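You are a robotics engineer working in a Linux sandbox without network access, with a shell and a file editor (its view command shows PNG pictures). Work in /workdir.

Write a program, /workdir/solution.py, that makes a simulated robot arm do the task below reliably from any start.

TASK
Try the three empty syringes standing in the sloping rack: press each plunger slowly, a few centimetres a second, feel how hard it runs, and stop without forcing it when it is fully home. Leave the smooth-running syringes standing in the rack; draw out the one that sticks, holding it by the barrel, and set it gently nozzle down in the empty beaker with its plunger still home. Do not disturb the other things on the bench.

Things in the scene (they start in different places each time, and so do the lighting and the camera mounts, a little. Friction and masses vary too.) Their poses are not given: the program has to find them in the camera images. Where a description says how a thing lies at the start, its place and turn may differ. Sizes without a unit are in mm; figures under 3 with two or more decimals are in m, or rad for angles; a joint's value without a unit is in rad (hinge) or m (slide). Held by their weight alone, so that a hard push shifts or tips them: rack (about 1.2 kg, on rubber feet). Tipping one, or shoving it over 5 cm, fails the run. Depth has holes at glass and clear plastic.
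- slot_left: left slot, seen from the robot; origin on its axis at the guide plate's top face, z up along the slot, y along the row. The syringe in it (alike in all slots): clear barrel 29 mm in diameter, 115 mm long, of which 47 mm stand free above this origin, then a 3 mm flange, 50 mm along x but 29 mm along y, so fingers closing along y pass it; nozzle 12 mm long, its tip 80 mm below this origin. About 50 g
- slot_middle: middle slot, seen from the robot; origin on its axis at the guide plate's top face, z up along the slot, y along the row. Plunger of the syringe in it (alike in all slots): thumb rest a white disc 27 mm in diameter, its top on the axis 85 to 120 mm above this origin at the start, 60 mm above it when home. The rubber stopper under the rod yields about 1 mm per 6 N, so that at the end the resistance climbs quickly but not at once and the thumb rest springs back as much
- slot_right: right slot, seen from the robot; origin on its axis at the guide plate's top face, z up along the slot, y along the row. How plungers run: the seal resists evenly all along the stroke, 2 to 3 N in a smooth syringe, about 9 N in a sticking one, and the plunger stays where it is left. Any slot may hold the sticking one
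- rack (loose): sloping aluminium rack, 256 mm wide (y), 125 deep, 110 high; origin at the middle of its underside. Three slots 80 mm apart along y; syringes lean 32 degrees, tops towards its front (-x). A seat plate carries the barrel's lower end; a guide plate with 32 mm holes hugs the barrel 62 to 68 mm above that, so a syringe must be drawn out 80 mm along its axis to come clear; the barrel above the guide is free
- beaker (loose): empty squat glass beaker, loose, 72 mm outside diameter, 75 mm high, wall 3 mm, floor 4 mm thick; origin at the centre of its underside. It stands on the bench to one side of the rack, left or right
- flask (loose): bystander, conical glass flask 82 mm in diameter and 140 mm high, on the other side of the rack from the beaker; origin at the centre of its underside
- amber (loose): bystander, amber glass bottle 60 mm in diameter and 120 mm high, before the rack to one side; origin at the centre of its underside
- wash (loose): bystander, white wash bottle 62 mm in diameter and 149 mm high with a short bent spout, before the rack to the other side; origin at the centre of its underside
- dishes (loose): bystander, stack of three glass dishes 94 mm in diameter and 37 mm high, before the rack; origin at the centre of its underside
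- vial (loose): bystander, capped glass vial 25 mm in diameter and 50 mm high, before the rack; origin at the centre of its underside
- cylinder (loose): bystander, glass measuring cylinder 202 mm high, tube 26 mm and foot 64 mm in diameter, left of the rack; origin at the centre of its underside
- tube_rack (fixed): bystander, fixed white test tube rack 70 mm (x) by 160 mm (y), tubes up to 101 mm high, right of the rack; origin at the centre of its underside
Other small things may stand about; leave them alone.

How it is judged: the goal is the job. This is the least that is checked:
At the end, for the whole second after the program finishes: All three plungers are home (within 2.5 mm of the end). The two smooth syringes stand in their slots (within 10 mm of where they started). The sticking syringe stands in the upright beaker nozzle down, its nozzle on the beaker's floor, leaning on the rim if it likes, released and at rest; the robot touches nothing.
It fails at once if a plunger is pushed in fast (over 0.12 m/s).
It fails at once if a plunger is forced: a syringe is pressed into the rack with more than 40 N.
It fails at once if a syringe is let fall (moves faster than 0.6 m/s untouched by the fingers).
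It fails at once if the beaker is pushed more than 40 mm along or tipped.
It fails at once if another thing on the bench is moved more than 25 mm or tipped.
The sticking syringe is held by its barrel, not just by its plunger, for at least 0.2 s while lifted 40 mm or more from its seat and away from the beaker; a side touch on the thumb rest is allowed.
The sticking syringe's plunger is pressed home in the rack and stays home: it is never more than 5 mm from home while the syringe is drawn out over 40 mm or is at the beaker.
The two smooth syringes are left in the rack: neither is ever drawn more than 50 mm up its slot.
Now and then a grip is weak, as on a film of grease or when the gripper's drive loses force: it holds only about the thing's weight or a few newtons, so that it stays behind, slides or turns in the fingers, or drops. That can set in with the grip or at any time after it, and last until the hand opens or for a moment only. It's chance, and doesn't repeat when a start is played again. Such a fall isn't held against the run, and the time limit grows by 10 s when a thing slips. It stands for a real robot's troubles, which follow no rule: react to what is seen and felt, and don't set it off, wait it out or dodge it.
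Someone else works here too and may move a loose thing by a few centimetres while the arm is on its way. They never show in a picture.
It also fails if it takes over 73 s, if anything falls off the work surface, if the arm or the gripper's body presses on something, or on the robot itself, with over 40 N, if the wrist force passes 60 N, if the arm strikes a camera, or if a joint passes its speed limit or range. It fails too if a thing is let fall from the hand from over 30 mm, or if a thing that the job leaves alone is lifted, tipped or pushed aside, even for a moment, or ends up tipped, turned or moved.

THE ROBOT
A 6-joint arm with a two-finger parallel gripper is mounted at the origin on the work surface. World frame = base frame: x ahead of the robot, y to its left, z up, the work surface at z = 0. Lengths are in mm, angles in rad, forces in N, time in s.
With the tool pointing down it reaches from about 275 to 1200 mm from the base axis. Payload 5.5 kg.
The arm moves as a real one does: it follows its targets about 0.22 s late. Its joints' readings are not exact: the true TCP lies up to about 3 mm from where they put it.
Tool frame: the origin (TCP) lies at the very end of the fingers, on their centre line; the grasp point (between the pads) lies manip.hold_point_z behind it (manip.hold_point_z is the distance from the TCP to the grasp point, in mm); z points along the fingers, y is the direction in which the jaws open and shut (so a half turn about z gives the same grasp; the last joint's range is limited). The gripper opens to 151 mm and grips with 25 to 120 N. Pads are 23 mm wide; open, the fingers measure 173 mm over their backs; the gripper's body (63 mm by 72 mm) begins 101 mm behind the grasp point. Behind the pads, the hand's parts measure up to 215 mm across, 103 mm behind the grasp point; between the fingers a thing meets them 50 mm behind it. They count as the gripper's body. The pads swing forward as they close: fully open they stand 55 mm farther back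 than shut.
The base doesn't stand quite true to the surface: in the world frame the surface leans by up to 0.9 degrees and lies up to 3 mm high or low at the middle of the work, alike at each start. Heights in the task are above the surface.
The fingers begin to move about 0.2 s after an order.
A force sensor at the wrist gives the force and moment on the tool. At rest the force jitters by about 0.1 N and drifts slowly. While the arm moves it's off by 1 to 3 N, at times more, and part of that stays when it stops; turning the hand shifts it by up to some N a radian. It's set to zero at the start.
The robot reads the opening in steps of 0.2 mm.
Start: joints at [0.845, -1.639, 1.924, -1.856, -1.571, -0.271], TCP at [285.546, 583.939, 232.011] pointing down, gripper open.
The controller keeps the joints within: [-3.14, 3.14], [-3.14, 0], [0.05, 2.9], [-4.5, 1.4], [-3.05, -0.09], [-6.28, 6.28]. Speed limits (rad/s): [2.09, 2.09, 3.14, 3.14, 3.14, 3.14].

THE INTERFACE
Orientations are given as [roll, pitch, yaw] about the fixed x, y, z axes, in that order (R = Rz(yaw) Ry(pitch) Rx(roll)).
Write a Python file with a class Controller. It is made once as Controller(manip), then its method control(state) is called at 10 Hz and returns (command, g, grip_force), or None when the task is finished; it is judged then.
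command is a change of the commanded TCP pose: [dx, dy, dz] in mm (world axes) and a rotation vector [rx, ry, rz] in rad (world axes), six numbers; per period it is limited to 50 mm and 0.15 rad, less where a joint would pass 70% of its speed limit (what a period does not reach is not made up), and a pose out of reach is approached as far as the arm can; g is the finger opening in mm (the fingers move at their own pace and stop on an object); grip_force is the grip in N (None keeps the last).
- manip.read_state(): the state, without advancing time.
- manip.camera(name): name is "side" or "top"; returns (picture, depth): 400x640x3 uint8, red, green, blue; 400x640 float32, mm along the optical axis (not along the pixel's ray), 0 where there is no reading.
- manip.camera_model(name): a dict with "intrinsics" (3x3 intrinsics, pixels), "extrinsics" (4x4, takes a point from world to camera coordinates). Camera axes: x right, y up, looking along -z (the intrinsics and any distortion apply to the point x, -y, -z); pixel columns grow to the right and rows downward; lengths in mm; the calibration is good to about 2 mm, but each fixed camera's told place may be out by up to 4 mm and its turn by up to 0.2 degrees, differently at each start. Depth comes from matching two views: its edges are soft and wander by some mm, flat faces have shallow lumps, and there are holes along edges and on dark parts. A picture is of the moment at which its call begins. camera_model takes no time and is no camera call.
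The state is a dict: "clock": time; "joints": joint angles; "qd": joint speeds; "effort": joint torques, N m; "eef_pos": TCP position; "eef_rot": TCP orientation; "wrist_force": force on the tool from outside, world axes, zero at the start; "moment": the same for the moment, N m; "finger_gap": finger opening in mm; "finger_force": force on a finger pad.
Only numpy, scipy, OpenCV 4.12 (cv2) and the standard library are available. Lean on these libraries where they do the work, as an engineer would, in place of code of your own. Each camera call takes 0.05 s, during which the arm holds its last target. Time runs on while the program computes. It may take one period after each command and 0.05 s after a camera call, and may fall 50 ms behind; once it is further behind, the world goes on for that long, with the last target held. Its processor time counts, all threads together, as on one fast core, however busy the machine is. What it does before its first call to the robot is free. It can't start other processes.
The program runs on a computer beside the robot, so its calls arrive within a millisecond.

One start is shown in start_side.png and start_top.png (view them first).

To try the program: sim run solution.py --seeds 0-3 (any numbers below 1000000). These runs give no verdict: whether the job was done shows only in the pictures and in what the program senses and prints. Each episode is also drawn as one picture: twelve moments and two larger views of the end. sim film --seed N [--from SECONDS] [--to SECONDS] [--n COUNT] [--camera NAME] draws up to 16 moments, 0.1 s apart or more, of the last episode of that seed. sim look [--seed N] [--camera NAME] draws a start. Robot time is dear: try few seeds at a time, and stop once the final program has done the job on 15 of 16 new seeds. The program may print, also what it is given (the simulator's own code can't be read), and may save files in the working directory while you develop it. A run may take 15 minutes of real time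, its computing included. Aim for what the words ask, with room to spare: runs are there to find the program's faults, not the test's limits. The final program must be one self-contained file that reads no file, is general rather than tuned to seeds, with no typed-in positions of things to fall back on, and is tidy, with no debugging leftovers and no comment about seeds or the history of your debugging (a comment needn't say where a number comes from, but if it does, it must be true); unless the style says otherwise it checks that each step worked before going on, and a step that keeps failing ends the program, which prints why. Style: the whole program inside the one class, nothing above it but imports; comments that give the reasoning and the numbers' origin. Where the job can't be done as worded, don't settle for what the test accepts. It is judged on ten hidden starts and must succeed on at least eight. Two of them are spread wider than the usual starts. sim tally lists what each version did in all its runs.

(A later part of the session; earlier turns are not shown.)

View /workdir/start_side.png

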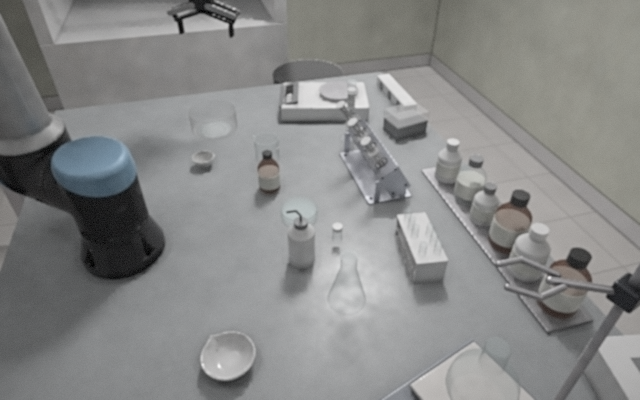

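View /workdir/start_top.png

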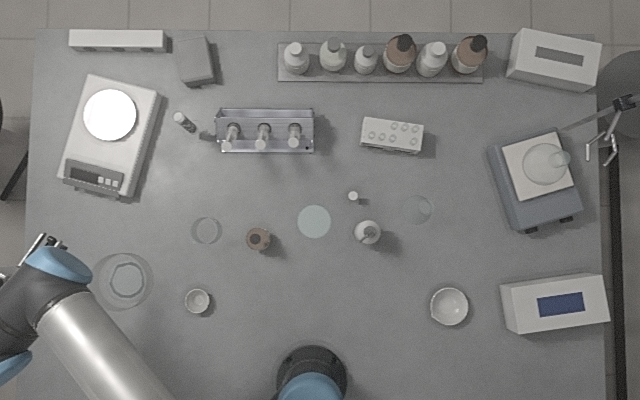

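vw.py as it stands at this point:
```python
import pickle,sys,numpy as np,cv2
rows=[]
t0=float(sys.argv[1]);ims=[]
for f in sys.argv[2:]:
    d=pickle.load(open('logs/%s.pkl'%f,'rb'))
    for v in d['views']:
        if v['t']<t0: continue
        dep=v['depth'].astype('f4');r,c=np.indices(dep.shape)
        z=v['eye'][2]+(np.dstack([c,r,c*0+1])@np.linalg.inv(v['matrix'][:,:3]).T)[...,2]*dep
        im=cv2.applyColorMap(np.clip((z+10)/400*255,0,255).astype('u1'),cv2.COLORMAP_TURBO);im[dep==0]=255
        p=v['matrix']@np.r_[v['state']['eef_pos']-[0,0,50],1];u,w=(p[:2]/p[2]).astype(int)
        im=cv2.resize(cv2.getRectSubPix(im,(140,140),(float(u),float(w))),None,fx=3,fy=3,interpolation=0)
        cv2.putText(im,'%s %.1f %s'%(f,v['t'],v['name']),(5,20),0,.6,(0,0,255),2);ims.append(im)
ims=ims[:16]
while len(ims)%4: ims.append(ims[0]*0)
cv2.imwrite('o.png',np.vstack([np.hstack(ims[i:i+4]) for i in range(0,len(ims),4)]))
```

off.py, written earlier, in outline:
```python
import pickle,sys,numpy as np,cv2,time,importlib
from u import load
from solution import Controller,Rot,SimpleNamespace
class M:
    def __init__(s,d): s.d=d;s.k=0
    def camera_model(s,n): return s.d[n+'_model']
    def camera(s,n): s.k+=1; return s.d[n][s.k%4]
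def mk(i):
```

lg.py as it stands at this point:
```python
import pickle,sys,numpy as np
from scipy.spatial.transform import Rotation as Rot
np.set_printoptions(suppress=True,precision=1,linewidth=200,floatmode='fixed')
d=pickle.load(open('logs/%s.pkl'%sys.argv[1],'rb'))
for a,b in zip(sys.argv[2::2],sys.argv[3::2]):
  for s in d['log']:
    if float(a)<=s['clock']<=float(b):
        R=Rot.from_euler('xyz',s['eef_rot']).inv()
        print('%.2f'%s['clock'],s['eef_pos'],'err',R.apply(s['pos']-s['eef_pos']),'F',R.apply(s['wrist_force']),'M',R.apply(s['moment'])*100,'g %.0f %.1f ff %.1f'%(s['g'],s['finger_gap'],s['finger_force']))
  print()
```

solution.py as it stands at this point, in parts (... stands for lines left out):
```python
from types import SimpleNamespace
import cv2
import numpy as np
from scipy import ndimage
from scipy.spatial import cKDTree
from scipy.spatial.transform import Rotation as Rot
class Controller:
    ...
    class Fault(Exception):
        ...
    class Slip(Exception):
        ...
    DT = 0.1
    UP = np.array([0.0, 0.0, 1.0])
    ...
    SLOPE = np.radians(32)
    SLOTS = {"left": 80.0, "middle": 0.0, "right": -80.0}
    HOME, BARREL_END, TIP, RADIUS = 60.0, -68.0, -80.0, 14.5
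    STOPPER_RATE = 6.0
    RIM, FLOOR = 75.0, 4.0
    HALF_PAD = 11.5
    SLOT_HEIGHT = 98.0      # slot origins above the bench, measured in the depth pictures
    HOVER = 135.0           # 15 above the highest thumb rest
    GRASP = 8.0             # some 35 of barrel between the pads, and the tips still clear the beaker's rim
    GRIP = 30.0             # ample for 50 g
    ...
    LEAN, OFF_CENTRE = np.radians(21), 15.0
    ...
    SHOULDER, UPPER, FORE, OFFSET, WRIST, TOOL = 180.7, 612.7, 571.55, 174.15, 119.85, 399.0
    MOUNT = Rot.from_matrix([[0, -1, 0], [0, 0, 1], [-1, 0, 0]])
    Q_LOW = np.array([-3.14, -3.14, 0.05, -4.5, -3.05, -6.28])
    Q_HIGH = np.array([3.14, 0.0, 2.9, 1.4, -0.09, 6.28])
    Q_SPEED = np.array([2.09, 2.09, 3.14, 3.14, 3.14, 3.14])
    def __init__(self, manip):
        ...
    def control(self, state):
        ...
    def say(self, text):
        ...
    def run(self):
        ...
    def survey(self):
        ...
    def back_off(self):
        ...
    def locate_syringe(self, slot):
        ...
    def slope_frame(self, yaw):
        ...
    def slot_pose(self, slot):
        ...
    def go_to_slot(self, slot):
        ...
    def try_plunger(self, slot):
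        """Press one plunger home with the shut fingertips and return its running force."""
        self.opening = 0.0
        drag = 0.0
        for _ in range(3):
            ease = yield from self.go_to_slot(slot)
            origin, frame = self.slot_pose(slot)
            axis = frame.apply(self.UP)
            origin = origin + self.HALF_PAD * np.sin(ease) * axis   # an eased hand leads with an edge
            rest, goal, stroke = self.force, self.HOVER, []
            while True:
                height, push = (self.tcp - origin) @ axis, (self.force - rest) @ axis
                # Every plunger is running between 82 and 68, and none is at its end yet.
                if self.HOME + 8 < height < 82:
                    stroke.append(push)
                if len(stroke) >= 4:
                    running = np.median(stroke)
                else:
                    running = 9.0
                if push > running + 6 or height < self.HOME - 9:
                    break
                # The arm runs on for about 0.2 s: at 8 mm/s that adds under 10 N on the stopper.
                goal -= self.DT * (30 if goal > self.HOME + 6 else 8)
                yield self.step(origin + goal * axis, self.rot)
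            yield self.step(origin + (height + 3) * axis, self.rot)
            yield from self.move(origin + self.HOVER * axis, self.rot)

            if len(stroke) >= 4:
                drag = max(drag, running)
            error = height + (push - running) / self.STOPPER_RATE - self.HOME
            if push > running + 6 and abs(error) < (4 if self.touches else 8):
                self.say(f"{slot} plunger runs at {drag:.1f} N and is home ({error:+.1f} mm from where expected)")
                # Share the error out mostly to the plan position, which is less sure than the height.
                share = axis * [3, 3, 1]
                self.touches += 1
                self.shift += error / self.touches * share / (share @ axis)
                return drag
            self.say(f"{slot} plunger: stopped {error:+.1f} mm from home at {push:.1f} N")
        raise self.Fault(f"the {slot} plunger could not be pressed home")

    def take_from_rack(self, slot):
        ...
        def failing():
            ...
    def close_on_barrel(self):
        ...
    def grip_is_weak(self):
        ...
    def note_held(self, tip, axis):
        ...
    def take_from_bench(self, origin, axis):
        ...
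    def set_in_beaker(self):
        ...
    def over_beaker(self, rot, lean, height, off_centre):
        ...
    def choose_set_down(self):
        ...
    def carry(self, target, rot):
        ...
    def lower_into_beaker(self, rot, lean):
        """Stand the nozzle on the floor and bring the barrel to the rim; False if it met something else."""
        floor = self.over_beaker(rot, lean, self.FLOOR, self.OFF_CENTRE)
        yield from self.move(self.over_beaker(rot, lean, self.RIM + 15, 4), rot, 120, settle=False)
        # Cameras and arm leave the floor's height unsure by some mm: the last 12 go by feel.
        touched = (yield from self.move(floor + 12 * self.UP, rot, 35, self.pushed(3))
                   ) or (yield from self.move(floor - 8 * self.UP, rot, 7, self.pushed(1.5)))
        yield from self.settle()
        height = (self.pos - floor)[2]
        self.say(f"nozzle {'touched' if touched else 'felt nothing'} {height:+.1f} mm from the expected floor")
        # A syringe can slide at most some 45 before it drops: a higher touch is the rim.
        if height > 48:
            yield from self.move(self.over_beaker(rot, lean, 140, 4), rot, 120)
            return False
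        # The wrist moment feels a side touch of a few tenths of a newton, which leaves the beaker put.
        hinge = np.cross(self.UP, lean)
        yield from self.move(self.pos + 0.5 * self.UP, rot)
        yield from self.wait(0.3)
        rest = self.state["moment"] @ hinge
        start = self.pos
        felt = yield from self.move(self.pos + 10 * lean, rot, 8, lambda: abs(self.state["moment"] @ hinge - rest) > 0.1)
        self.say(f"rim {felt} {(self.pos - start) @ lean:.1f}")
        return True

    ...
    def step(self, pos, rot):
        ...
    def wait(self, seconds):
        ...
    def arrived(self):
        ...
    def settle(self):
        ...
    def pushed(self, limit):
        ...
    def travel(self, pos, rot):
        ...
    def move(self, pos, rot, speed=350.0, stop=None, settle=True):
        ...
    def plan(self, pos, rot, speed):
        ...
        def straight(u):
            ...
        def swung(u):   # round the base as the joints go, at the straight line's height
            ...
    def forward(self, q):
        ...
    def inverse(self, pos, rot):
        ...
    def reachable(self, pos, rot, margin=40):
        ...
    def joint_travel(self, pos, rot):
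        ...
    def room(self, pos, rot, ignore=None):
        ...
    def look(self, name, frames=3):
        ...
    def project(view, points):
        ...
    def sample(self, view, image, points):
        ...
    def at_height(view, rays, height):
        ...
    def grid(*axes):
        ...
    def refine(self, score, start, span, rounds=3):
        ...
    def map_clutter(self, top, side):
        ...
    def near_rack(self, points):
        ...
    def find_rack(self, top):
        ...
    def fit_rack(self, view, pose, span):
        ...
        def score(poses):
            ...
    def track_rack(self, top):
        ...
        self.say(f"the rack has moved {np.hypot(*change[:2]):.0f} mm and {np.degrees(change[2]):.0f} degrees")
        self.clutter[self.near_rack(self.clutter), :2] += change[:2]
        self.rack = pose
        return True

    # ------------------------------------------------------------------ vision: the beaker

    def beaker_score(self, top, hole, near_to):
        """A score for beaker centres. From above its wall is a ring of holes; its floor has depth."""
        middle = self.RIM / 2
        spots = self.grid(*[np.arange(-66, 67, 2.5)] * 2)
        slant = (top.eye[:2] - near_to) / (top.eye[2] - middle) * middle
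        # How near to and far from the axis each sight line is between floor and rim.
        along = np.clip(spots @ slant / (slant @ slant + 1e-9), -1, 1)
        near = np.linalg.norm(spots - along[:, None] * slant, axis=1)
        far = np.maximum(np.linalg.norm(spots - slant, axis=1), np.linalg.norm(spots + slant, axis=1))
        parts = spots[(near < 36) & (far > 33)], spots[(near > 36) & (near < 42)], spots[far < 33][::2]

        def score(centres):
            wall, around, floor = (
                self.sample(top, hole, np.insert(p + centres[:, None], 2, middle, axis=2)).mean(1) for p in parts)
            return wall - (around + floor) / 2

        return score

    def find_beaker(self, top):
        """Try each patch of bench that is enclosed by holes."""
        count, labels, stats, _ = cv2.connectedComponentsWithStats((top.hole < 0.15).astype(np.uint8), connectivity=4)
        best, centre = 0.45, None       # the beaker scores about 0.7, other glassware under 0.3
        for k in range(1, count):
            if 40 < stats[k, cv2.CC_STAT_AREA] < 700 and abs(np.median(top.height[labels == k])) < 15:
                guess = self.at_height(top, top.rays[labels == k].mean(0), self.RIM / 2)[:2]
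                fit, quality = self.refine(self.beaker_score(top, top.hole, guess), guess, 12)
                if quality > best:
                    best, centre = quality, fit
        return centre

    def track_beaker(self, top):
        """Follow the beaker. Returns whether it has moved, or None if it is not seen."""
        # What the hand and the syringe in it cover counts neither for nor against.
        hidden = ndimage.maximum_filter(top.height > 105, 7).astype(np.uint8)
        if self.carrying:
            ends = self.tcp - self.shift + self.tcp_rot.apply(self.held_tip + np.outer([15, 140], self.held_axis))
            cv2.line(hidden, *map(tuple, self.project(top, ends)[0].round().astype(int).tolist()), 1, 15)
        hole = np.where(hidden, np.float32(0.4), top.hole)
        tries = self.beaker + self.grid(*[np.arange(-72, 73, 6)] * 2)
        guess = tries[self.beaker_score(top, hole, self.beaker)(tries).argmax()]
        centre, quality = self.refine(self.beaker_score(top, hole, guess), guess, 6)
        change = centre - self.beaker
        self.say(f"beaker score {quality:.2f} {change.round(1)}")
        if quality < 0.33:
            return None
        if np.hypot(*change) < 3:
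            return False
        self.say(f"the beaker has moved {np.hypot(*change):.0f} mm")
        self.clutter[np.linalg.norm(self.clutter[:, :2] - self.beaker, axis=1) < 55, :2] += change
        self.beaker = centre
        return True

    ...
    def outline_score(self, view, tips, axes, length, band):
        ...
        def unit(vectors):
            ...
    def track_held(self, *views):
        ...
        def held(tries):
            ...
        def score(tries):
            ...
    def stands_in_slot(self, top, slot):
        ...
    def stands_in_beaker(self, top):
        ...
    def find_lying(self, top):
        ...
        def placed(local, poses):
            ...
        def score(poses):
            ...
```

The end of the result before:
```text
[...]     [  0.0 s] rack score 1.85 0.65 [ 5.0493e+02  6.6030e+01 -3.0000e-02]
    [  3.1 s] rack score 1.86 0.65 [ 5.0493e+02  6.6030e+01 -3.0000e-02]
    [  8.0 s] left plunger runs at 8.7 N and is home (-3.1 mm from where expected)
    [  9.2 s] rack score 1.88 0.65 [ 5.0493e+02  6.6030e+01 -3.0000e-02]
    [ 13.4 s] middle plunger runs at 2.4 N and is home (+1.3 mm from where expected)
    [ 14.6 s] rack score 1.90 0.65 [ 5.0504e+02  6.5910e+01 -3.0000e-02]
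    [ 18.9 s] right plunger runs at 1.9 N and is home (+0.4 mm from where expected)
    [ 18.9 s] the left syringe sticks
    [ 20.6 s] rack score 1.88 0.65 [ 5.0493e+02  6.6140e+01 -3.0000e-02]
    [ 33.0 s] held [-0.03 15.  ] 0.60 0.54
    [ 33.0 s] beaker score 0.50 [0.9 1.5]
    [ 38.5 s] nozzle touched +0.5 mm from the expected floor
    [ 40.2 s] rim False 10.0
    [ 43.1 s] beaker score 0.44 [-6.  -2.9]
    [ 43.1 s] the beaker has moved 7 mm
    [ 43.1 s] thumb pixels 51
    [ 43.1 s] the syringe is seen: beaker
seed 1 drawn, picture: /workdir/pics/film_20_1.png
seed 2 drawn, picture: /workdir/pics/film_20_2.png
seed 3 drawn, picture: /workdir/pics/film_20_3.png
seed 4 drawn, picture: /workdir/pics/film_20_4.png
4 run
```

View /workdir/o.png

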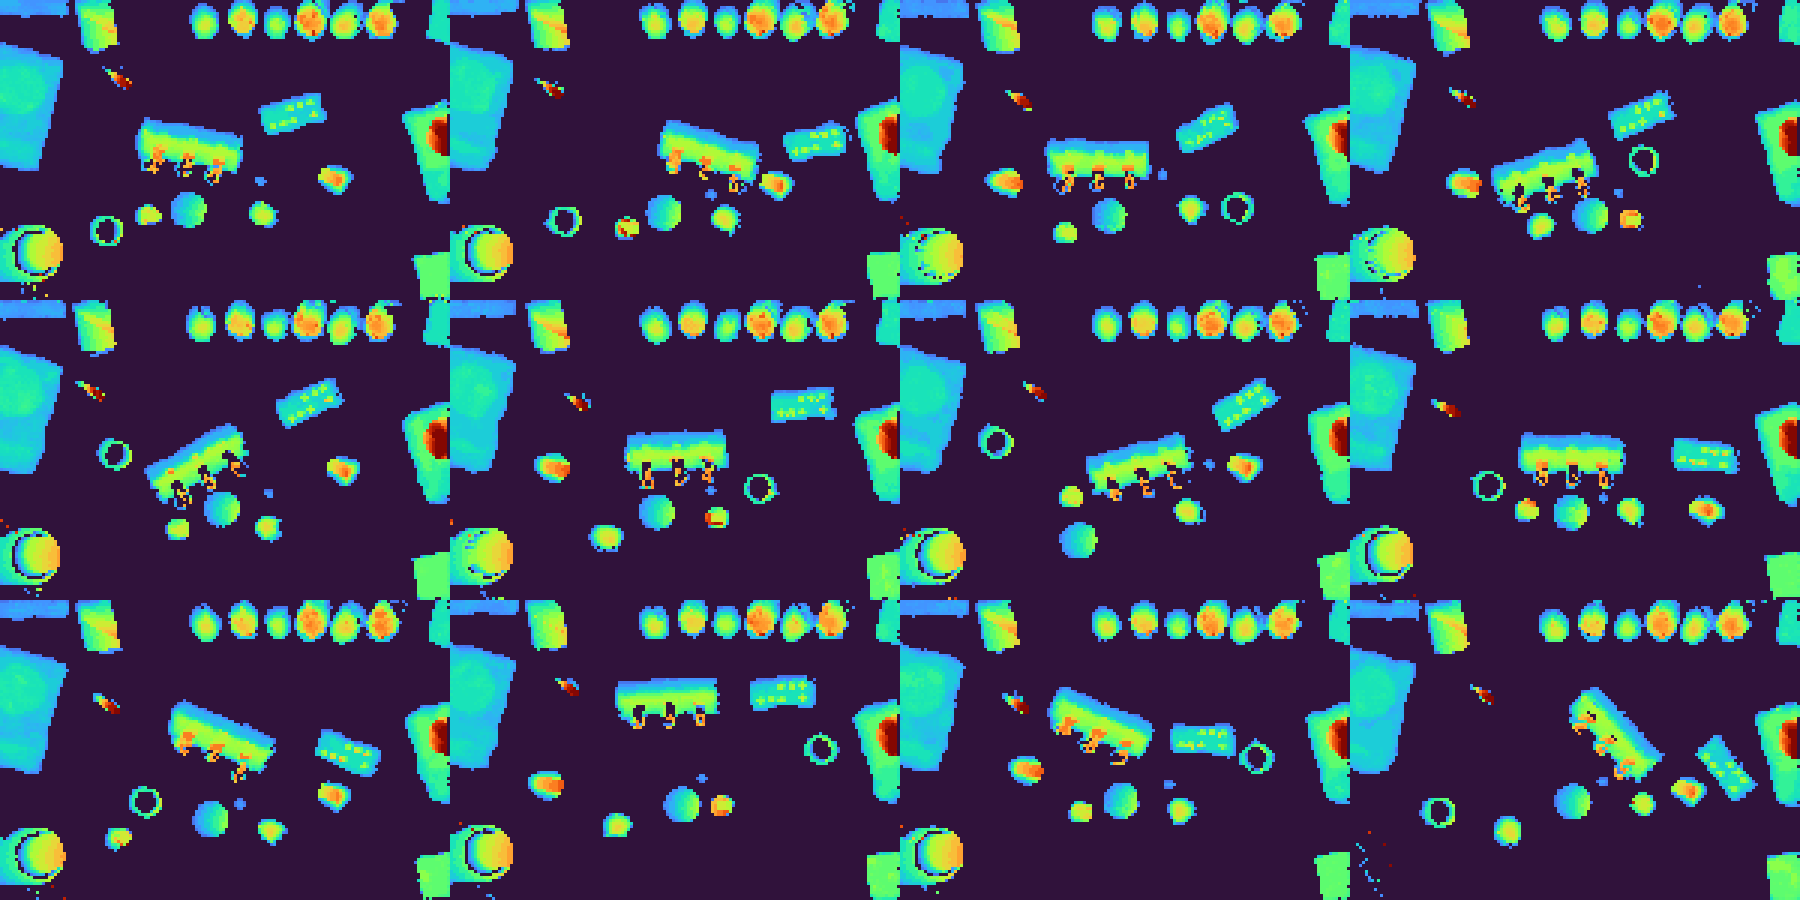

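```bash
cd /workdir; python3 lg.py 15845 22.8 27 38.3 42; python3 lg.py 33007 37.6 41; python3 vw.py 30 15845 20060 33007 18606
```

View /workdir/o.png

```text
22.86 [445.8 122.8 120.2] err [ 1.2 -0.2 18.2] F [ 0.4 -0.1 -0.2] M [   0.9 -147.7   -0.3] g 60 59.9 ff 0.0
22.96 [448.5 124.3 115.3] err [ 0.8 -0.2 12.4] F [ 0.2 -0.2 -0.4] M [   0.0 -147.6   -1.0] g 60 59.9 ff 0.0
23.06 [451.0 125.8 110.6] err [ 0.5 -0.2  6.9] F [-0.3 -0.2  0.4] M [   0.5 -145.2    0.1] g 60 59.9 ff 0.0
23.16 [452.6 126.8 107.4] err [ 0.3 -0.0  3.1] F [-0.3  0.2  0.3] M [   1.1 -146.5    0.2] g 60 59.9 ff 0.0
23.26 [453.4 127.3 105.9] err [0.2 0.0 1.3] F [-0.2 -0.1  0.1] M [   1.1 -148.0    0.3] g 60 59.9 ff 0.0
23.36 [453.8 127.5 105.2] err [0.1 0.0 0.6] F [-0.3 -0.1 -0.2] M [   0.5 -148.3   -0.5] g 60 59.9 ff 0.0
23.46 [454.0 127.6 105.0] err [0.0 0.0 0.2] F [-0.3 -0.1 -0.1] M [   1.2 -148.1    0.3] g 58 59.9 ff 0.0
23.56 [454.1 127.7 104.9] err [0.0 0.0 0.1] F [-0.3 -0.1 -0.1] M [   1.1 -146.2    0.7] g 57 59.9 ff 0.0
23.66 [454.1 127.7 104.8] err [0.0 0.0 0.0] F [-0.3  0.0 -0.2] M [   1.7 -147.2   -0.1] g 56 59.9 ff 0.0
23.76 [454.1 127.7 104.8] err [ 0.0 -0.0  0.0] F [-0.2 -0.1 -0.2] M [   1.5 -148.1   -1.6] g 54 58.6 ff 0.0
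23.86 [454.1 127.7 104.8] err [-0.0 -0.0  0.0] F [-0.3 -0.2 -0.2] M [   2.1 -148.0    0.0] g 52 57.0 ff 0.0
23.96 [454.1 127.7 104.8] err [-0.0 -0.0  0.0] F [-0.2 -0.0  0.0] M [   1.7 -147.4    0.2] g 51 55.5 ff 0.0
24.06 [454.1 127.7 104.8] err [ 0.0 -0.0  0.0] F [-0.3 -0.1 -0.0] M [   0.7 -147.5    0.7] g 50 54.0 ff 0.0
24.16 [454.1 127.7 104.8] err [ 0.0 -0.0  0.0] F [-0.3 -0.0 -0.1] M [  -0.0 -147.8   -0.6] g 48 52.4 ff 0.0
24.26 [454.1 127.7 104.8] err [-0.0  0.0  0.0] F [-0.2 -0.1 -0.1] M [   1.4 -148.6   -1.3] g 46 51.1 ff 0.0
24.36 [454.1 127.7 104.8] err [ 0.0  0.0 -0.0] F [-0.2 -0.0 -0.0] M [   0.4 -147.2   -0.6] g 45 49.5 ff 0.0
24.46 [454.1 127.7 104.8] err [-0.0 -0.0  0.0] F [-0.3 -0.1 -0.1] M [   1.5 -147.1   -0.7] g 44 48.0 ff 0.0
24.56 [454.1 127.7 104.8] err [-0.0 -0.0  0.0] F [-0.3 -0.1 -0.1] M [   1.0 -148.8    0.4] g 42 46.5 ff 0.0
24.66 [454.1 127.7 104.8] err [-0.0 -0.0  0.0] F [-0.3 -0.0  0.0] M [   1.5 -147.6   -0.4] g 40 44.9 ff 0.0
24.76 [454.1 127.7 104.8] err [ 0.0  0.0 -0.0] F [-0.2 -0.0 -0.1] M [  -1.5 -147.5    0.2] g 39 43.6 ff 0.0
24.86 [454.1 127.7 104.8] err [-0.0 -0.0  0.0] F [-0.2  0.1 -0.3] M [  -4.5 -148.8   -0.2] g 38 42.0 ff 0.1
24.96 [454.2 127.6 104.9] err [-0.1 -0.1  0.1] F [ 0.1  0.4 -0.5] M [ -21.0 -141.8   -0.7] g 36 40.5 ff 0.3
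25.06 [454.3 127.5 105.0] err [-0.2  4.7  0.2] F [ 0.1  1.6 -1.0] M [ -69.3 -134.7   -0.6] g 41 39.0 ff 0.9
25.16 [454.6 127.1 105.3] err [-0.4  4.2  0.4] F [ 0.6  2.7 -2.1] M [-120.3 -123.8   -1.8] g 41 37.6 ff 1.6
25.26 [455.3 125.9 105.1] err [-0.3  2.8  0.3] F [-0.3  0.0  0.0] M [  -2.5 -154.0    0.7] g 41 36.1 ff 0.1
25.36 [455.8 124.7 104.8] err [-0.0  1.5  0.0] F [-0.3 -0.1  0.2] M [  -1.8 -149.0   -0.4] g 41 40.9 ff 0.0
25.46 [456.2 123.9 104.8] err [-0.0  0.7  0.0] F [-0.4 -0.0 -0.0] M [  -1.3 -148.8   -0.0] g 41 40.9 ff 0.0
25.56 [456.4 123.6 104.8] err [-0.0  0.3  0.0] F [-0.3 -0.0  0.1] M [   0.6 -147.4    0.8] g 39 40.9 ff 0.0
25.66 [456.5 123.4 104.8] err [0.0 0.1 0.0] F [-0.3 -0.1 -0.0] M [   1.2 -146.5   -0.3] g 38 40.9 ff 0.0
25.76 [456.5 123.4 104.8] err [-0.0  0.0  0.0] F [-0.3 -0.1 -0.1] M [   1.0 -149.6   -1.8] g 36 40.9 ff 0.0
25.86 [456.5 123.3 104.8] err [-0.0  0.0  0.0] F [-0.3 -0.2  0.1] M [   1.1 -148.9    0.4] g 35 39.6 ff 0.0
25.96 [456.5 123.3 104.8] err [-0.0  0.0  0.0] F [-0.3 -0.2  0.1] M [  -0.2 -149.5   -1.2] g 33 38.0 ff 0.0
26.06 [456.5 123.3 104.8] err [-0.0 -0.0  0.0] F [-0.1 -0.1  0.1] M [   0.4 -147.0    0.1] g 32 36.5 ff 0.0
26.16 [456.5 123.3 104.8] err [-0.0  0.0  0.0] F [-0.2 -0.1  0.1] M [   0.8 -147.5    0.2] g 30 34.9 ff 0.0
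26.26 [456.5 123.3 104.8] err [-0.0  0.0  0.0] F [-0.2 -0.1  0.1] M [  -0.9 -148.5    1.2] g 29 33.4 ff 0.0
26.36 [456.6 123.3 104.8] err [-0.0 -0.0  0.0] F [-0.1  0.1  0.0] M [  -8.1 -146.5    0.9] g 27 32.1 ff 0.1
26.46 [456.6 123.3 104.9] err [-0.1 -0.1  0.1] F [-0.1  0.6 -0.5] M [ -23.5 -142.1   -1.9] g 26 30.5 ff 0.3
26.56 [456.8 123.1 105.1] err [-0.2 -0.3 -0.5] F [ 0.1  2.3 -0.9] M [ -97.0 -126.8   -1.0] g 0 29.0 ff 1.8
26.66 [456.8 123.0 105.2] err [-0.3 -0.4 -0.4] F [-0.1  2.0 -2.7] M [ -83.3 -144.0   -0.3] g 0 28.0 ff 20.6
26.76 [456.7 123.0 105.3] err [-0.2 -0.3 -0.2] F [0.6 2.7 0.7] M [-114.5 -108.8   -0.2] g 0 27.6 ff 29.9
26.86 [456.6 123.0 105.5] err [-0.2 -0.3 -0.0] F [1.1 2.8 1.0] M [-116.6  -91.3    0.9] g 0 27.6 ff 29.9
26.96 [456.5 123.0 105.6] err [-0.2 -0.3  0.1] F [1.0 2.8 1.0] M [-114.7  -89.9    1.0] g 0 27.6 ff 29.9

38.31 [522.2 288.2  89.1] err [0.8 0.0 1.9] F [0.2 0.6 0.3] M [ -0.6 143.5   0.3] g 0 27.6 ff 30.0
38.41 [522.2 288.2  88.4] err [0.8 0.0 1.9] F [0.2 0.8 0.2] M [ -0.2 144.9   0.2] g 0 27.6 ff 30.0
38.51 [522.2 288.2  87.7] err [0.8 0.0 1.9] F [0.3 0.7 0.3] M [ -0.8 144.5   1.4] g 0 27.6 ff 30.0
38.61 [522.2 288.2  87.0] err [0.8 0.0 1.9] F [0.3 0.8 0.3] M [ -0.5 143.3   1.3] g 0 27.6 ff 30.0
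38.71 [522.2 288.2  86.4] err [0.9 0.0 2.0] F [ 0.0  0.8 -1.2] M [  1.8 129.4   0.8] g 0 27.6 ff 30.1
38.81 [522.4 288.2  85.9] err [0.0 0.0 0.0] F [-1.0  0.6 -3.7] M [ 7.3 93.3  1.6] g 0 27.6 ff 30.4
38.91 [522.7 288.3  85.6] err [-0.1 -0.1 -0.8] F [-1.3  0.6 -5.6] M [11.5 64.1  0.6] g 0 27.6 ff 30.7
39.01 [522.7 288.3  85.8] err [-0.0 -0.1 -0.7] F [-1.0  0.7 -3.5] M [ 5.8 75.0  1.6] g 0 27.6 ff 30.6
39.11 [522.6 288.3  86.1] err [ 0.0 -0.1 -0.4] F [-0.8  1.0 -1.5] M [-3.7 94.4  1.1] g 0 27.6 ff 30.3
39.21 [522.5 288.3  86.3] err [ 0.0 -0.1 -0.2] F [-0.2  1.0 -0.9] M [ -4.2 114.8   2.2] g 0 27.6 ff 30.2
39.31 [522.5 288.3  86.4] err [ 0.7 -0.0 -0.4] F [-0.1  0.9 -0.6] M [ -3.7 122.1   2.0] g 0 27.6 ff 30.2
39.41 [522.4 288.3  86.4] err [ 1.4 -0.0 -0.6] F [-0.0  0.9 -0.4] M [ -2.4 124.9  -0.1] g 0 27.6 ff 30.2
39.51 [522.1 288.4  86.5] err [ 1.8 -0.0 -0.8] F [-0.1  0.7 -0.4] M [ -0.8 126.0   1.4] g 0 27.6 ff 30.2
39.61 [521.6 288.5  86.5] err [ 2.1 -0.0 -0.9] F [-0.2  0.9 -0.3] M [ -1.2 125.9   0.6] g 0 27.6 ff 30.2
39.71 [521.0 288.6  86.5] err [ 2.2 -0.0 -1.0] F [ 0.1  0.7 -0.4] M [ -1.1 127.0   1.1] g 0 27.6 ff 30.2
39.81 [520.3 288.8  86.5] err [ 2.2 -0.0 -1.0] F [-0.0  1.0 -0.4] M [ -2.5 126.3   2.1] g 0 27.6 ff 30.2
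39.91 [519.6 289.0  86.5] err [ 2.2 -0.0 -1.0] F [-0.1  0.5 -0.1] M [ -1.4 123.4   1.5] g 0 27.6 ff 30.2
40.01 [518.8 289.2  86.5] err [ 2.2 -0.0 -1.0] F [ 0.1  0.6 -0.1] M [ -1.2 120.9   1.2] g 0 27.6 ff 30.2
40.11 [518.1 289.4  86.5] err [ 2.3 -0.0 -1.0] F [ 0.1  0.6 -0.2] M [ -1.5 120.7   1.7] g 0 27.6 ff 30.2
40.21 [517.4 289.6  86.5] err [ 2.3 -0.0 -1.0] F [ 0.0  0.9 -0.5] M [ -2.4 120.6   1.1] g 0 27.6 ff 30.2
40.31 [516.6 289.8  86.5] err [ 2.3 -0.0 -1.0] F [-0.2  0.8 -0.3] M [ -0.2 121.8   0.2] g 0 27.6 ff 30.2
40.41 [515.9 290.0  86.5] err [ 2.3 -0.0 -1.0] F [-0.3  0.8 -0.4] M [ -1.3 121.8   1.4] g 0 27.6 ff 30.2
40.51 [515.2 290.2  86.5] err [ 2.3 -0.0 -1.0] F [-0.2  0.9 -0.2] M [ -1.1 120.1   2.4] g 0 27.6 ff 30.2
40.61 [514.4 290.4  86.5] err [ 1.6 -0.0 -0.7] F [-0.3  0.7 -0.3] M [ -2.5 119.0   0.7] g 0 27.6 ff 30.2
40.71 [513.7 290.6  86.5] err [ 0.9 -0.0 -0.3] F [-0.1  0.7 -0.3] M [ -1.8 120.9   1.0] g 28 27.6 ff 30.2
40.81 [513.2 290.7  86.5] err [ 0.5 -0.0 -0.2] F [-0.1  0.8 -0.4] M [  0.1 118.6   1.6] g 30 27.6 ff 30.2
40.91 [513.0 290.8  86.5] err [ 0.2 -0.0 -0.0] F [-0.3  0.9 -0.4] M [ -2.0 117.6   2.1] g 32 27.6 ff 30.2
41.01 [512.9 290.8  86.5] err [ 0.1 -0.0 -0.0] F [-0.4  1.0 -0.3] M [ -2.5 119.1   2.4] g 34 27.6 ff 30.2
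41.11 [512.8 290.8  86.4] err [ 0.0  0.0 -0.0] F [ 0.2  0.8 -0.2] M [ -0.9 136.4   0.7] g 36 30.0 ff 0.0
41.21 [512.8 290.8  86.4] err [ 0.0  0.0 -0.0] F [ 0.0  0.7 -0.2] M [ -1.8 134.9   1.3] g 38 32.1 ff 0.0
41.31 [512.8 290.8  86.4] err [ 0.0  0.0 -0.0] F [-0.0  0.8 -0.1] M [ -0.8 135.3   1.4] g 40 34.0 ff 0.0
41.41 [512.8 290.8  86.4] err [-0.0  0.0 -0.0] F [-0.0  0.8 -0.2] M [ -1.0 135.6   0.9] g 42 35.9 ff 0.0
41.51 [512.8 290.8  86.4] err [0.0 0.0 0.0] F [ 0.0  0.9 -0.2] M [ -1.6 135.3   1.8] g 44 38.0 ff 0.0
41.61 [512.8 290.8  86.4] err [ 0.0 -0.0  0.0] F [ 0.0  0.8 -0.3] M [ -1.4 136.4   1.8] g 46 39.9 ff 0.0
41.71 [512.8 290.8  86.4] err [ 0.0 -0.0  0.0] F [-0.0  0.9 -0.2] M [ -0.0 134.7   1.2] g 46 42.0 ff 0.0
41.81 [512.8 290.8  86.4] err [ 0.0 -0.0  0.0] F [ 0.1  0.9 -0.3] M [ -0.9 134.8   1.1] g 46 44.0 ff 0.0
41.91 [512.8 290.8  86.4] err [ 0.0 -0.0  0.0] F [ 0.1  0.7 -0.3] M [ -1.2 134.5  -0.5] g 46 46.1 ff 0.0

37.67 [ 503.0 -187.1   87.2] err [-0.6  0.0  2.0] F [0.0 0.2 0.6] M [  0.7 -98.4  -0.2] g 0 27.6 ff 29.9
37.77 [ 503.0 -187.1   86.5] err [-0.6  0.0  2.0] F [-0.1  0.1  0.4] M [  1.6 -97.4   1.3] g 0 27.6 ff 29.9
37.88 [ 503.1 -187.1   85.8] err [0.0 0.0 0.0] F [-0.1  0.1 -1.3] M [  7.0 -87.6   0.6] g 0 27.6 ff 30.1
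37.98 [ 503.2 -187.2   85.4] err [ 0.2 -0.2 -0.9] F [ 0.3 -0.4 -3.6] M [ 18.4 -69.1  -0.5] g 0 27.6 ff 30.4
38.08 [ 503.3 -187.3   85.5] err [ 0.1 -0.2 -0.8] F [ 0.4 -0.1 -2.2] M [  8.5 -65.7   1.1] g 0 27.6 ff 30.4
38.17 [ 503.2 -187.2   85.9] err [ 0.1 -0.1 -0.5] F [ 0.3  0.3 -0.3] M [ -2.7 -74.8  -0.5] g 0 27.6 ff 30.1
38.27 [ 503.1 -187.2   86.1] err [ 0.1 -0.0 -0.3] F [-0.1  0.3  0.2] M [  0.8 -88.6   0.4] g 0 27.6 ff 30.0
38.38 [ 503.1 -187.1   86.2] err [-0.7  0.0 -0.4] F [-0.2  0.3  0.4] M [  0.7 -93.6   0.9] g 0 27.6 ff 30.0
38.48 [ 503.0 -187.1   86.3] err [-1.4 -0.0 -0.5] F [-0.0  0.3  0.4] M [  0.6 -94.6  -0.6] g 0 27.6 ff 29.9
38.58 [ 502.8 -187.2   86.3] err [-1.9  0.0 -0.6] F [0.0 0.3 0.5] M [  0.3 -95.8  -0.2] g 0 27.6 ff 29.9
38.67 [ 502.2 -187.3   86.3] err [-2.1  0.0 -0.7] F [-0.0  0.4  0.4] M [  1.4 -96.1   0.7] g 0 27.6 ff 29.9
38.77 [ 501.6 -187.5   86.3] err [-2.2  0.0 -0.7] F [-0.2  0.1  0.5] M [  1.5 -95.0   1.1] g 0 27.6 ff 29.9
38.88 [ 500.9 -187.7   86.3] err [-2.2  0.0 -0.7] F [-0.3  0.2  0.4] M [  0.1 -96.5   0.5] g 0 27.6 ff 29.9
38.98 [ 500.2 -187.9   86.3] err [-2.3  0.0 -0.7] F [-0.2  0.1  0.3] M [  0.1 -95.7  -0.6] g 0 27.6 ff 29.9
39.08 [ 499.4 -188.1   86.3] err [-2.3  0.0 -0.7] F [0.1 0.1 0.3] M [  1.9 -95.7  -0.2] g 0 27.6 ff 29.9
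39.17 [ 498.7 -188.3   86.3] err [-2.3  0.0 -0.7] F [0.1 0.3 0.3] M [  1.0 -95.1  -0.8] g 0 27.6 ff 29.9
39.27 [ 498.0 -188.5   86.3] err [-2.3  0.0 -0.7] F [ 0.1 -0.0  0.5] M [  1.6 -95.8   1.7] g 0 27.6 ff 29.9
39.38 [ 497.2 -188.7   86.3] err [-2.3  0.0 -0.7] F [-0.0 -0.1  0.3] M [  0.1 -95.1  -0.2] g 0 27.6 ff 29.9
39.48 [ 496.5 -188.9   86.3] err [-2.3  0.0 -0.7] F [0.2 0.0 0.7] M [  1.9 -85.4  -0.4] g 0 27.6 ff 29.9
39.58 [ 495.8 -189.1   86.3] err [-2.3  0.0 -0.7] F [0.2 0.1 0.4] M [  1.2 -86.1   0.5] g 0 27.6 ff 29.9
39.67 [ 495.0 -189.3   86.3] err [-1.6  0.0 -0.5] F [0.2 0.0 0.2] M [ -0.5 -85.6  -1.7] g 0 27.6 ff 29.9
39.77 [ 494.3 -189.4   86.3] err [-0.9  0.0 -0.3] F [0.0 0.3 0.3] M [  1.0 -84.8   0.7] g 0 27.6 ff 29.9
39.88 [ 493.8 -189.6   86.3] err [-0.4  0.0 -0.2] F [-0.1  0.3  0.5] M [  2.2 -85.3  -0.6] g 28 27.6 ff 29.9
39.98 [ 493.6 -189.6   86.3] err [-0.2  0.0 -0.1] F [0.1 0.2 0.4] M [ -0.1 -86.4  -0.1] g 30 27.6 ff 29.9
40.08 [ 493.5 -189.7   86.3] err [-0.1  0.0 -0.0] F [-0.0  0.1  0.4] M [ -0.7 -84.8  -1.1] g 32 27.6 ff 29.9
40.17 [ 493.5 -189.7   86.3] err [-0.0  0.0 -0.0] F [0.0 0.2 0.3] M [  1.2 -85.7   0.2] g 34 27.6 ff 29.9
40.27 [ 493.4 -189.7   86.3] err [-0.0 -0.0 -0.0] F [ 0.0  0.1 -0.1] M [ -0.0 -90.6   1.4] g 36 30.0 ff 0.0
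40.38 [ 493.4 -189.7   86.3] err [-0.0 -0.0  0.0] F [-0.0  0.2  0.0] M [  0.8 -91.1   0.6] g 38 32.1 ff 0.0
40.48 [ 493.4 -189.7   86.3] err [-0.0 -0.0 -0.0] F [0.0 0.1 0.0] M [  1.3 -92.6   0.5] g 40 34.0 ff 0.0
40.58 [ 493.4 -189.7   86.3] err [-0.0 -0.0 -0.0] F [-0.1  0.2 -0.1] M [  0.3 -90.2   0.0] g 42 35.9 ff 0.0
40.67 [ 493.4 -189.7   86.3] err [-0.0 -0.0  0.0] F [-0.0  0.2 -0.1] M [ -0.5 -92.3  -1.1] g 44 38.0 ff 0.0
40.77 [ 493.4 -189.7   86.3] err [-0.0 -0.0  0.0] F [-0.2  0.3 -0.1] M [  1.3 -91.5  -0.5] g 46 39.9 ff 0.0
40.88 [ 493.4 -189.7   86.3] err [-0.0  0.0 -0.0] F [-0.0  0.2 -0.0] M [  0.1 -91.7  -1.1] g 46 42.0 ff 0.0
40.98 [ 493.4 -189.7   86.3] err [-0.0 -0.0 -0.0] F [ 0.0  0.2 -0.0] M [  2.1 -90.5  -0.8] g 46 44.0 ff 0.0
```

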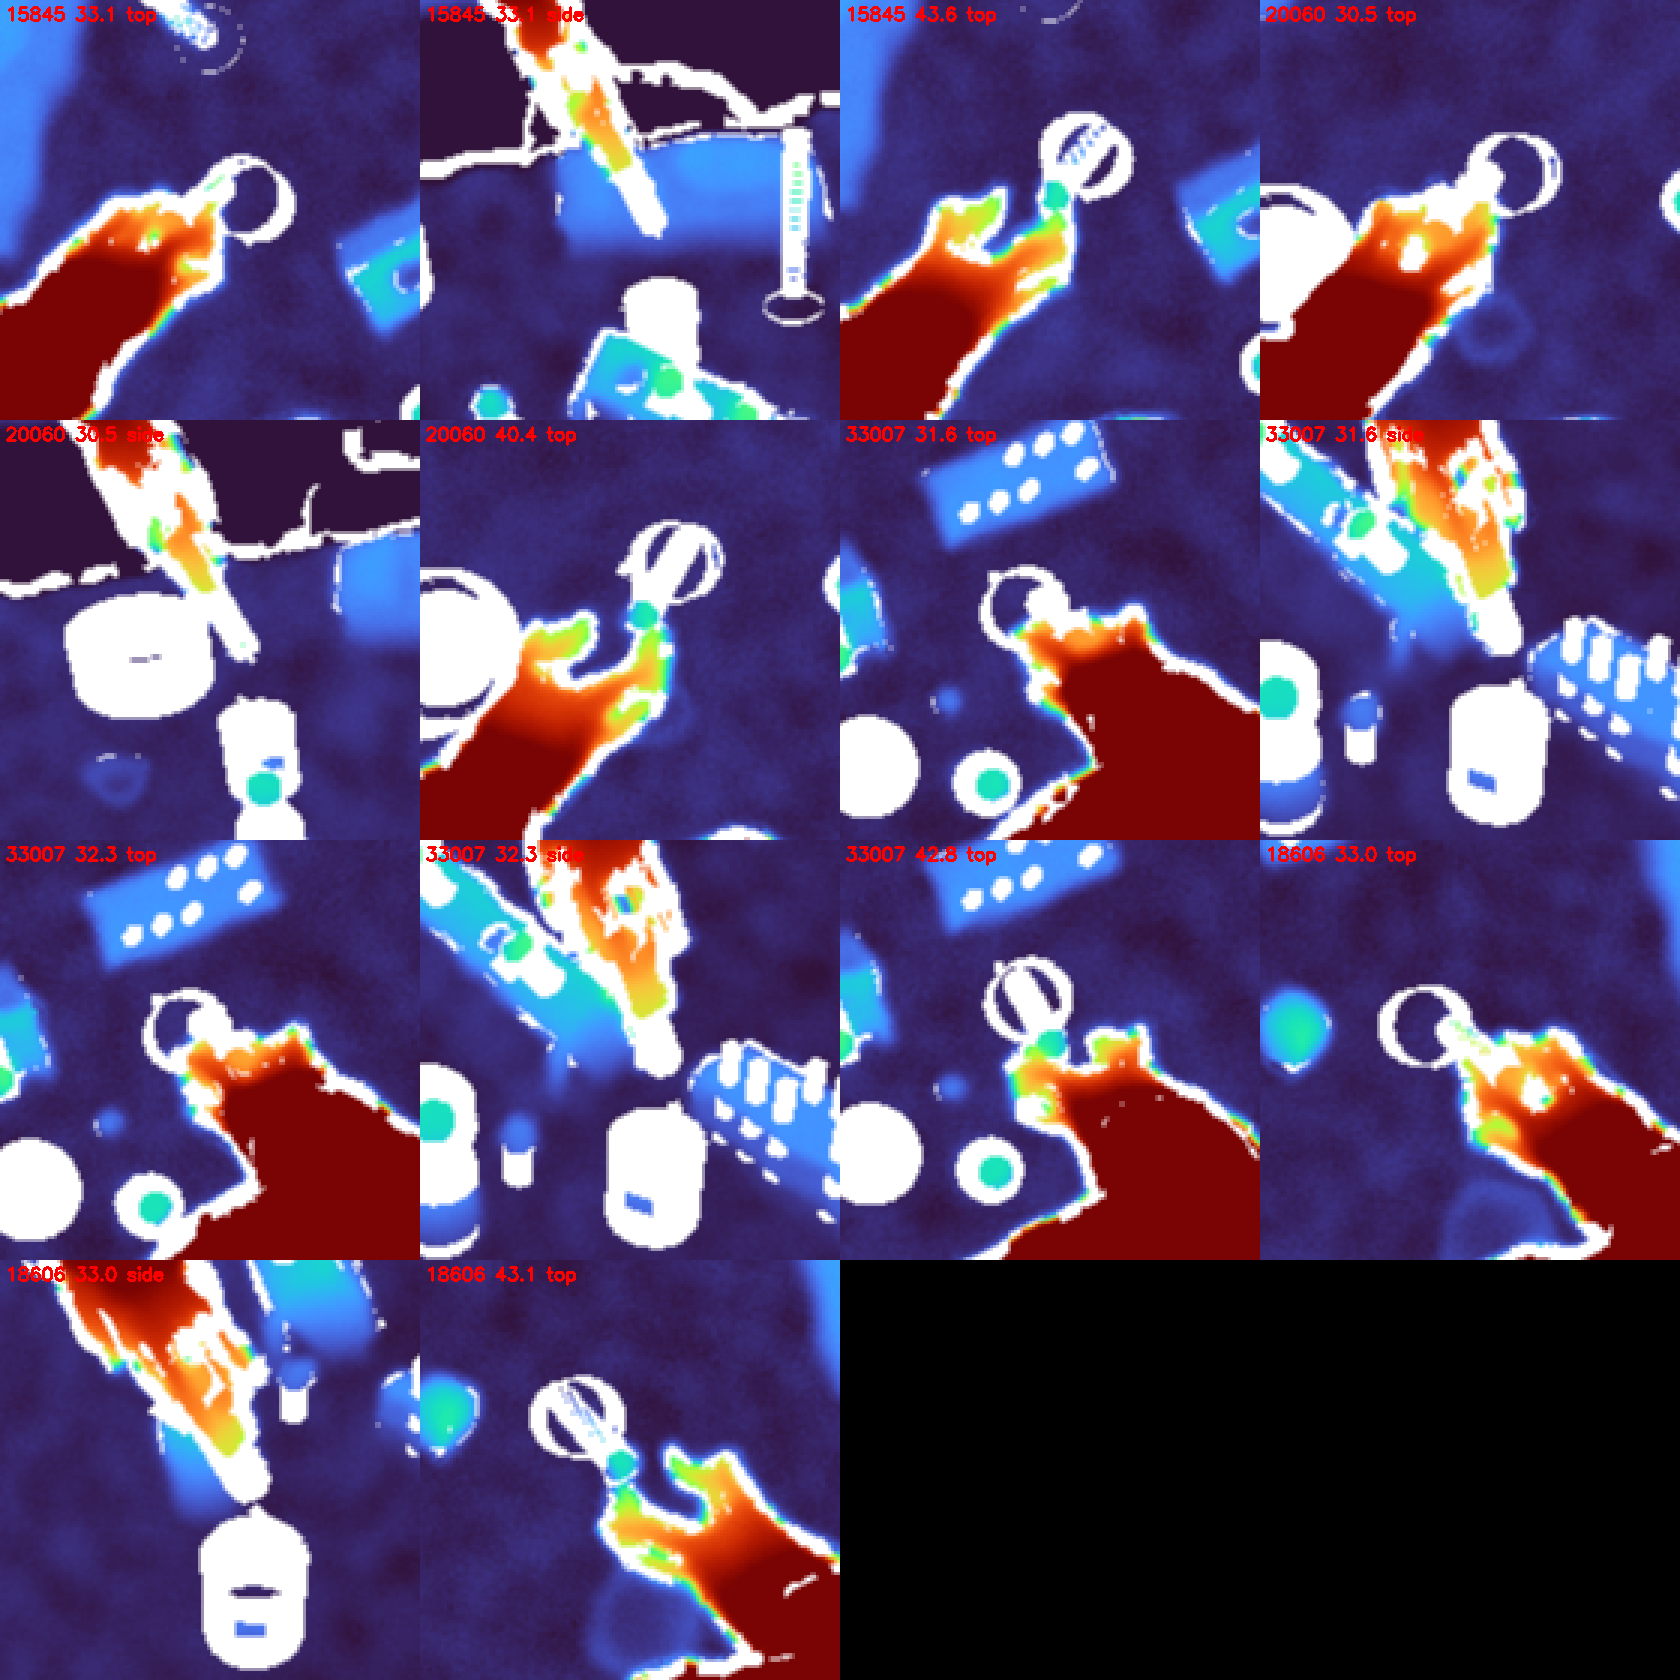

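```bash
cd /workdir; python3 - <<'E'
s=open('solution.py').read()
def rep(a,b):
    global s
    assert s.count(a)==1,a
    s=s.replace(a,b)
rep('''        touched = (yield from self.move(floor + 12 * self.UP, rot, 35, self.pushed(3))
                   ) or (yield from self.move(floor - 8 * self.UP, rot, 7, self.pushed(1.5)))
''','''        touched = yield from self.move(floor + 10 * self.UP, rot, 35, self.pushed(3))
        if not touched:
            # A weak grip yields before the floor is felt, so stop with the fingertips at the rim.
            lowest = min(floor[2] - 5, self.RIM + self.shift[2] + 3)
            touched = yield from self.move(np.r_[floor[:2], lowest], rot, 7, self.pushed(1.5))
''')
rep("the last 12 go by feel","the last 10 go by feel")
rep("# The wrist moment feels a side touch of a few tenths of a newton, which leaves the beaker put.","# The beaker slides at 0.25 N, too little for the force reading, but that is 0.1 N m at the wrist.")
rep("self.pos + 0.5 * self.UP, rot)\n        yield from self.wait(0.3)","self.pos + 1.2 * self.UP, rot)\n        yield from self.wait(0.5)")
rep("self.pos + 10 * lean, rot, 8, lambda: abs(self.state[\"moment\"] @ hinge - rest) > 0.1)","self.pos + 8 * lean, rot, 7, lambda: rest - self.state[\"moment\"] @ hinge < -0.05)")
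rep('''    def beaker_score(self, top, hole, near_to):''','''    def beaker_score(self, top, near_to, visible):''')
rep('''        def score(centres):
            wall, around, floor = (
                self.sample(top, hole, np.insert(p + centres[:, None], 2, middle, axis=2)).mean(1) for p in parts)
''','''        image = np.dstack([top.hole * visible, visible]).astype(np.float32)

        def share_of_holes(part, centres):
            holes, seen = self.sample(top, image, np.insert(part + centres[:, None], 2, middle, axis=2)).mean(1).T
            return (holes + 0.04) / (seen + 0.1)    # tends to a neutral 0.4 when little is seen

        def score(centres):
            wall, around, floor = (share_of_holes(part, centres) for part in parts)
''')
rep("self.refine(self.beaker_score(top, top.hole, guess), guess, 12)","self.refine(self.beaker_score(top, guess, np.ones_like(top.hole)), guess, 12)")
rep("scores about 0.7, other","scores about 0.65, other")
rep("best, centre = 0.45, None","best, centre = 0.4, None")
rep("        hole = np.where(hidden, np.float32(0.4), top.hole)\n","")
rep("self.beaker_score(top, hole, self.beaker)","self.beaker_score(top, self.beaker, 1 - hidden)")
rep("self.beaker_score(top, hole, guess), guess, 6","self.beaker_score(top, guess, 1 - hidden), guess, 6")
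rep("if np.hypot(*change) < 3:","if np.hypot(*change) < 4:")
s=s.replace("running + 6","running + 5")
open('solution.py','w').write(s)
E
cat > t2.py <<'E'
from off import *
for f,i in(('15845',4),('20060',1),('33007',3),('18606',2)):
    c=mk(i);d=pickle.load(open('logs/%s.pkl'%f,'rb'));vs=[v for v in d['views'] if v['t']>30]
    st=vs[0]['state'];c.tcp=st['eef_pos'];c.tcp_rot=Rot.from_euler('xyz',st['eef_rot']);c.held_tip,c.held_axis=vs[0]['held'];c.carrying=True
    c.beaker=c.beaker+[30,-35];c.track_beaker(view(vs[0]));c.carrying=False;c.track_beaker(view(vs[-1]))
    for l in d['log']:
        pass
E
python3 t2.py | grep -v rack; python3 - <<'E'
import pickle,numpy as np
d=pickle.load(open('/workdir/logs/33007.pkl','rb'))
print([ (round(l['clock'],1),(l['moment']@np.cross([0,0,1],[-.97,-.26,0])).round(2)) for l in d['log'] if 39.2<l['clock']<39.8])
E
```

```text
[  0.0 s] beaker score 0.59 [-30.   33.8]
[  0.0 s] the beaker has moved 45 mm
[  0.0 s] beaker score 0.42 [-6.5  2.7]
[  0.0 s] the beaker has moved 7 mm
[  0.0 s] beaker score 0.58 [-29.5  34.2]
[  0.0 s] the beaker has moved 45 mm
[  0.0 s] beaker score 0.34 [-4.7  2. ]
[  0.0 s] the beaker has moved 5 mm
[  0.0 s] beaker score 0.56 [-29.1  36.2]
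[  0.0 s] the beaker has moved 46 mm
[  0.0 s] beaker score 0.35 [-3.5 -2. ]
[  0.0 s] the beaker has moved 4 mm
[  0.0 s] beaker score 0.60 [-29.5  36. ]
[  0.0 s] the beaker has moved 47 mm
[  0.0 s] beaker score 0.42 [-6.7 -4. ]
[  0.0 s] the beaker has moved 8 mm
[(39.3, np.float64(-0.96)), (39.4, np.float64(-0.95)), (39.5, np.float64(-0.86)), (39.6, np.float64(-0.86)), (39.7, np.float64(-0.86)), (39.8, np.float64(-0.85))]
```

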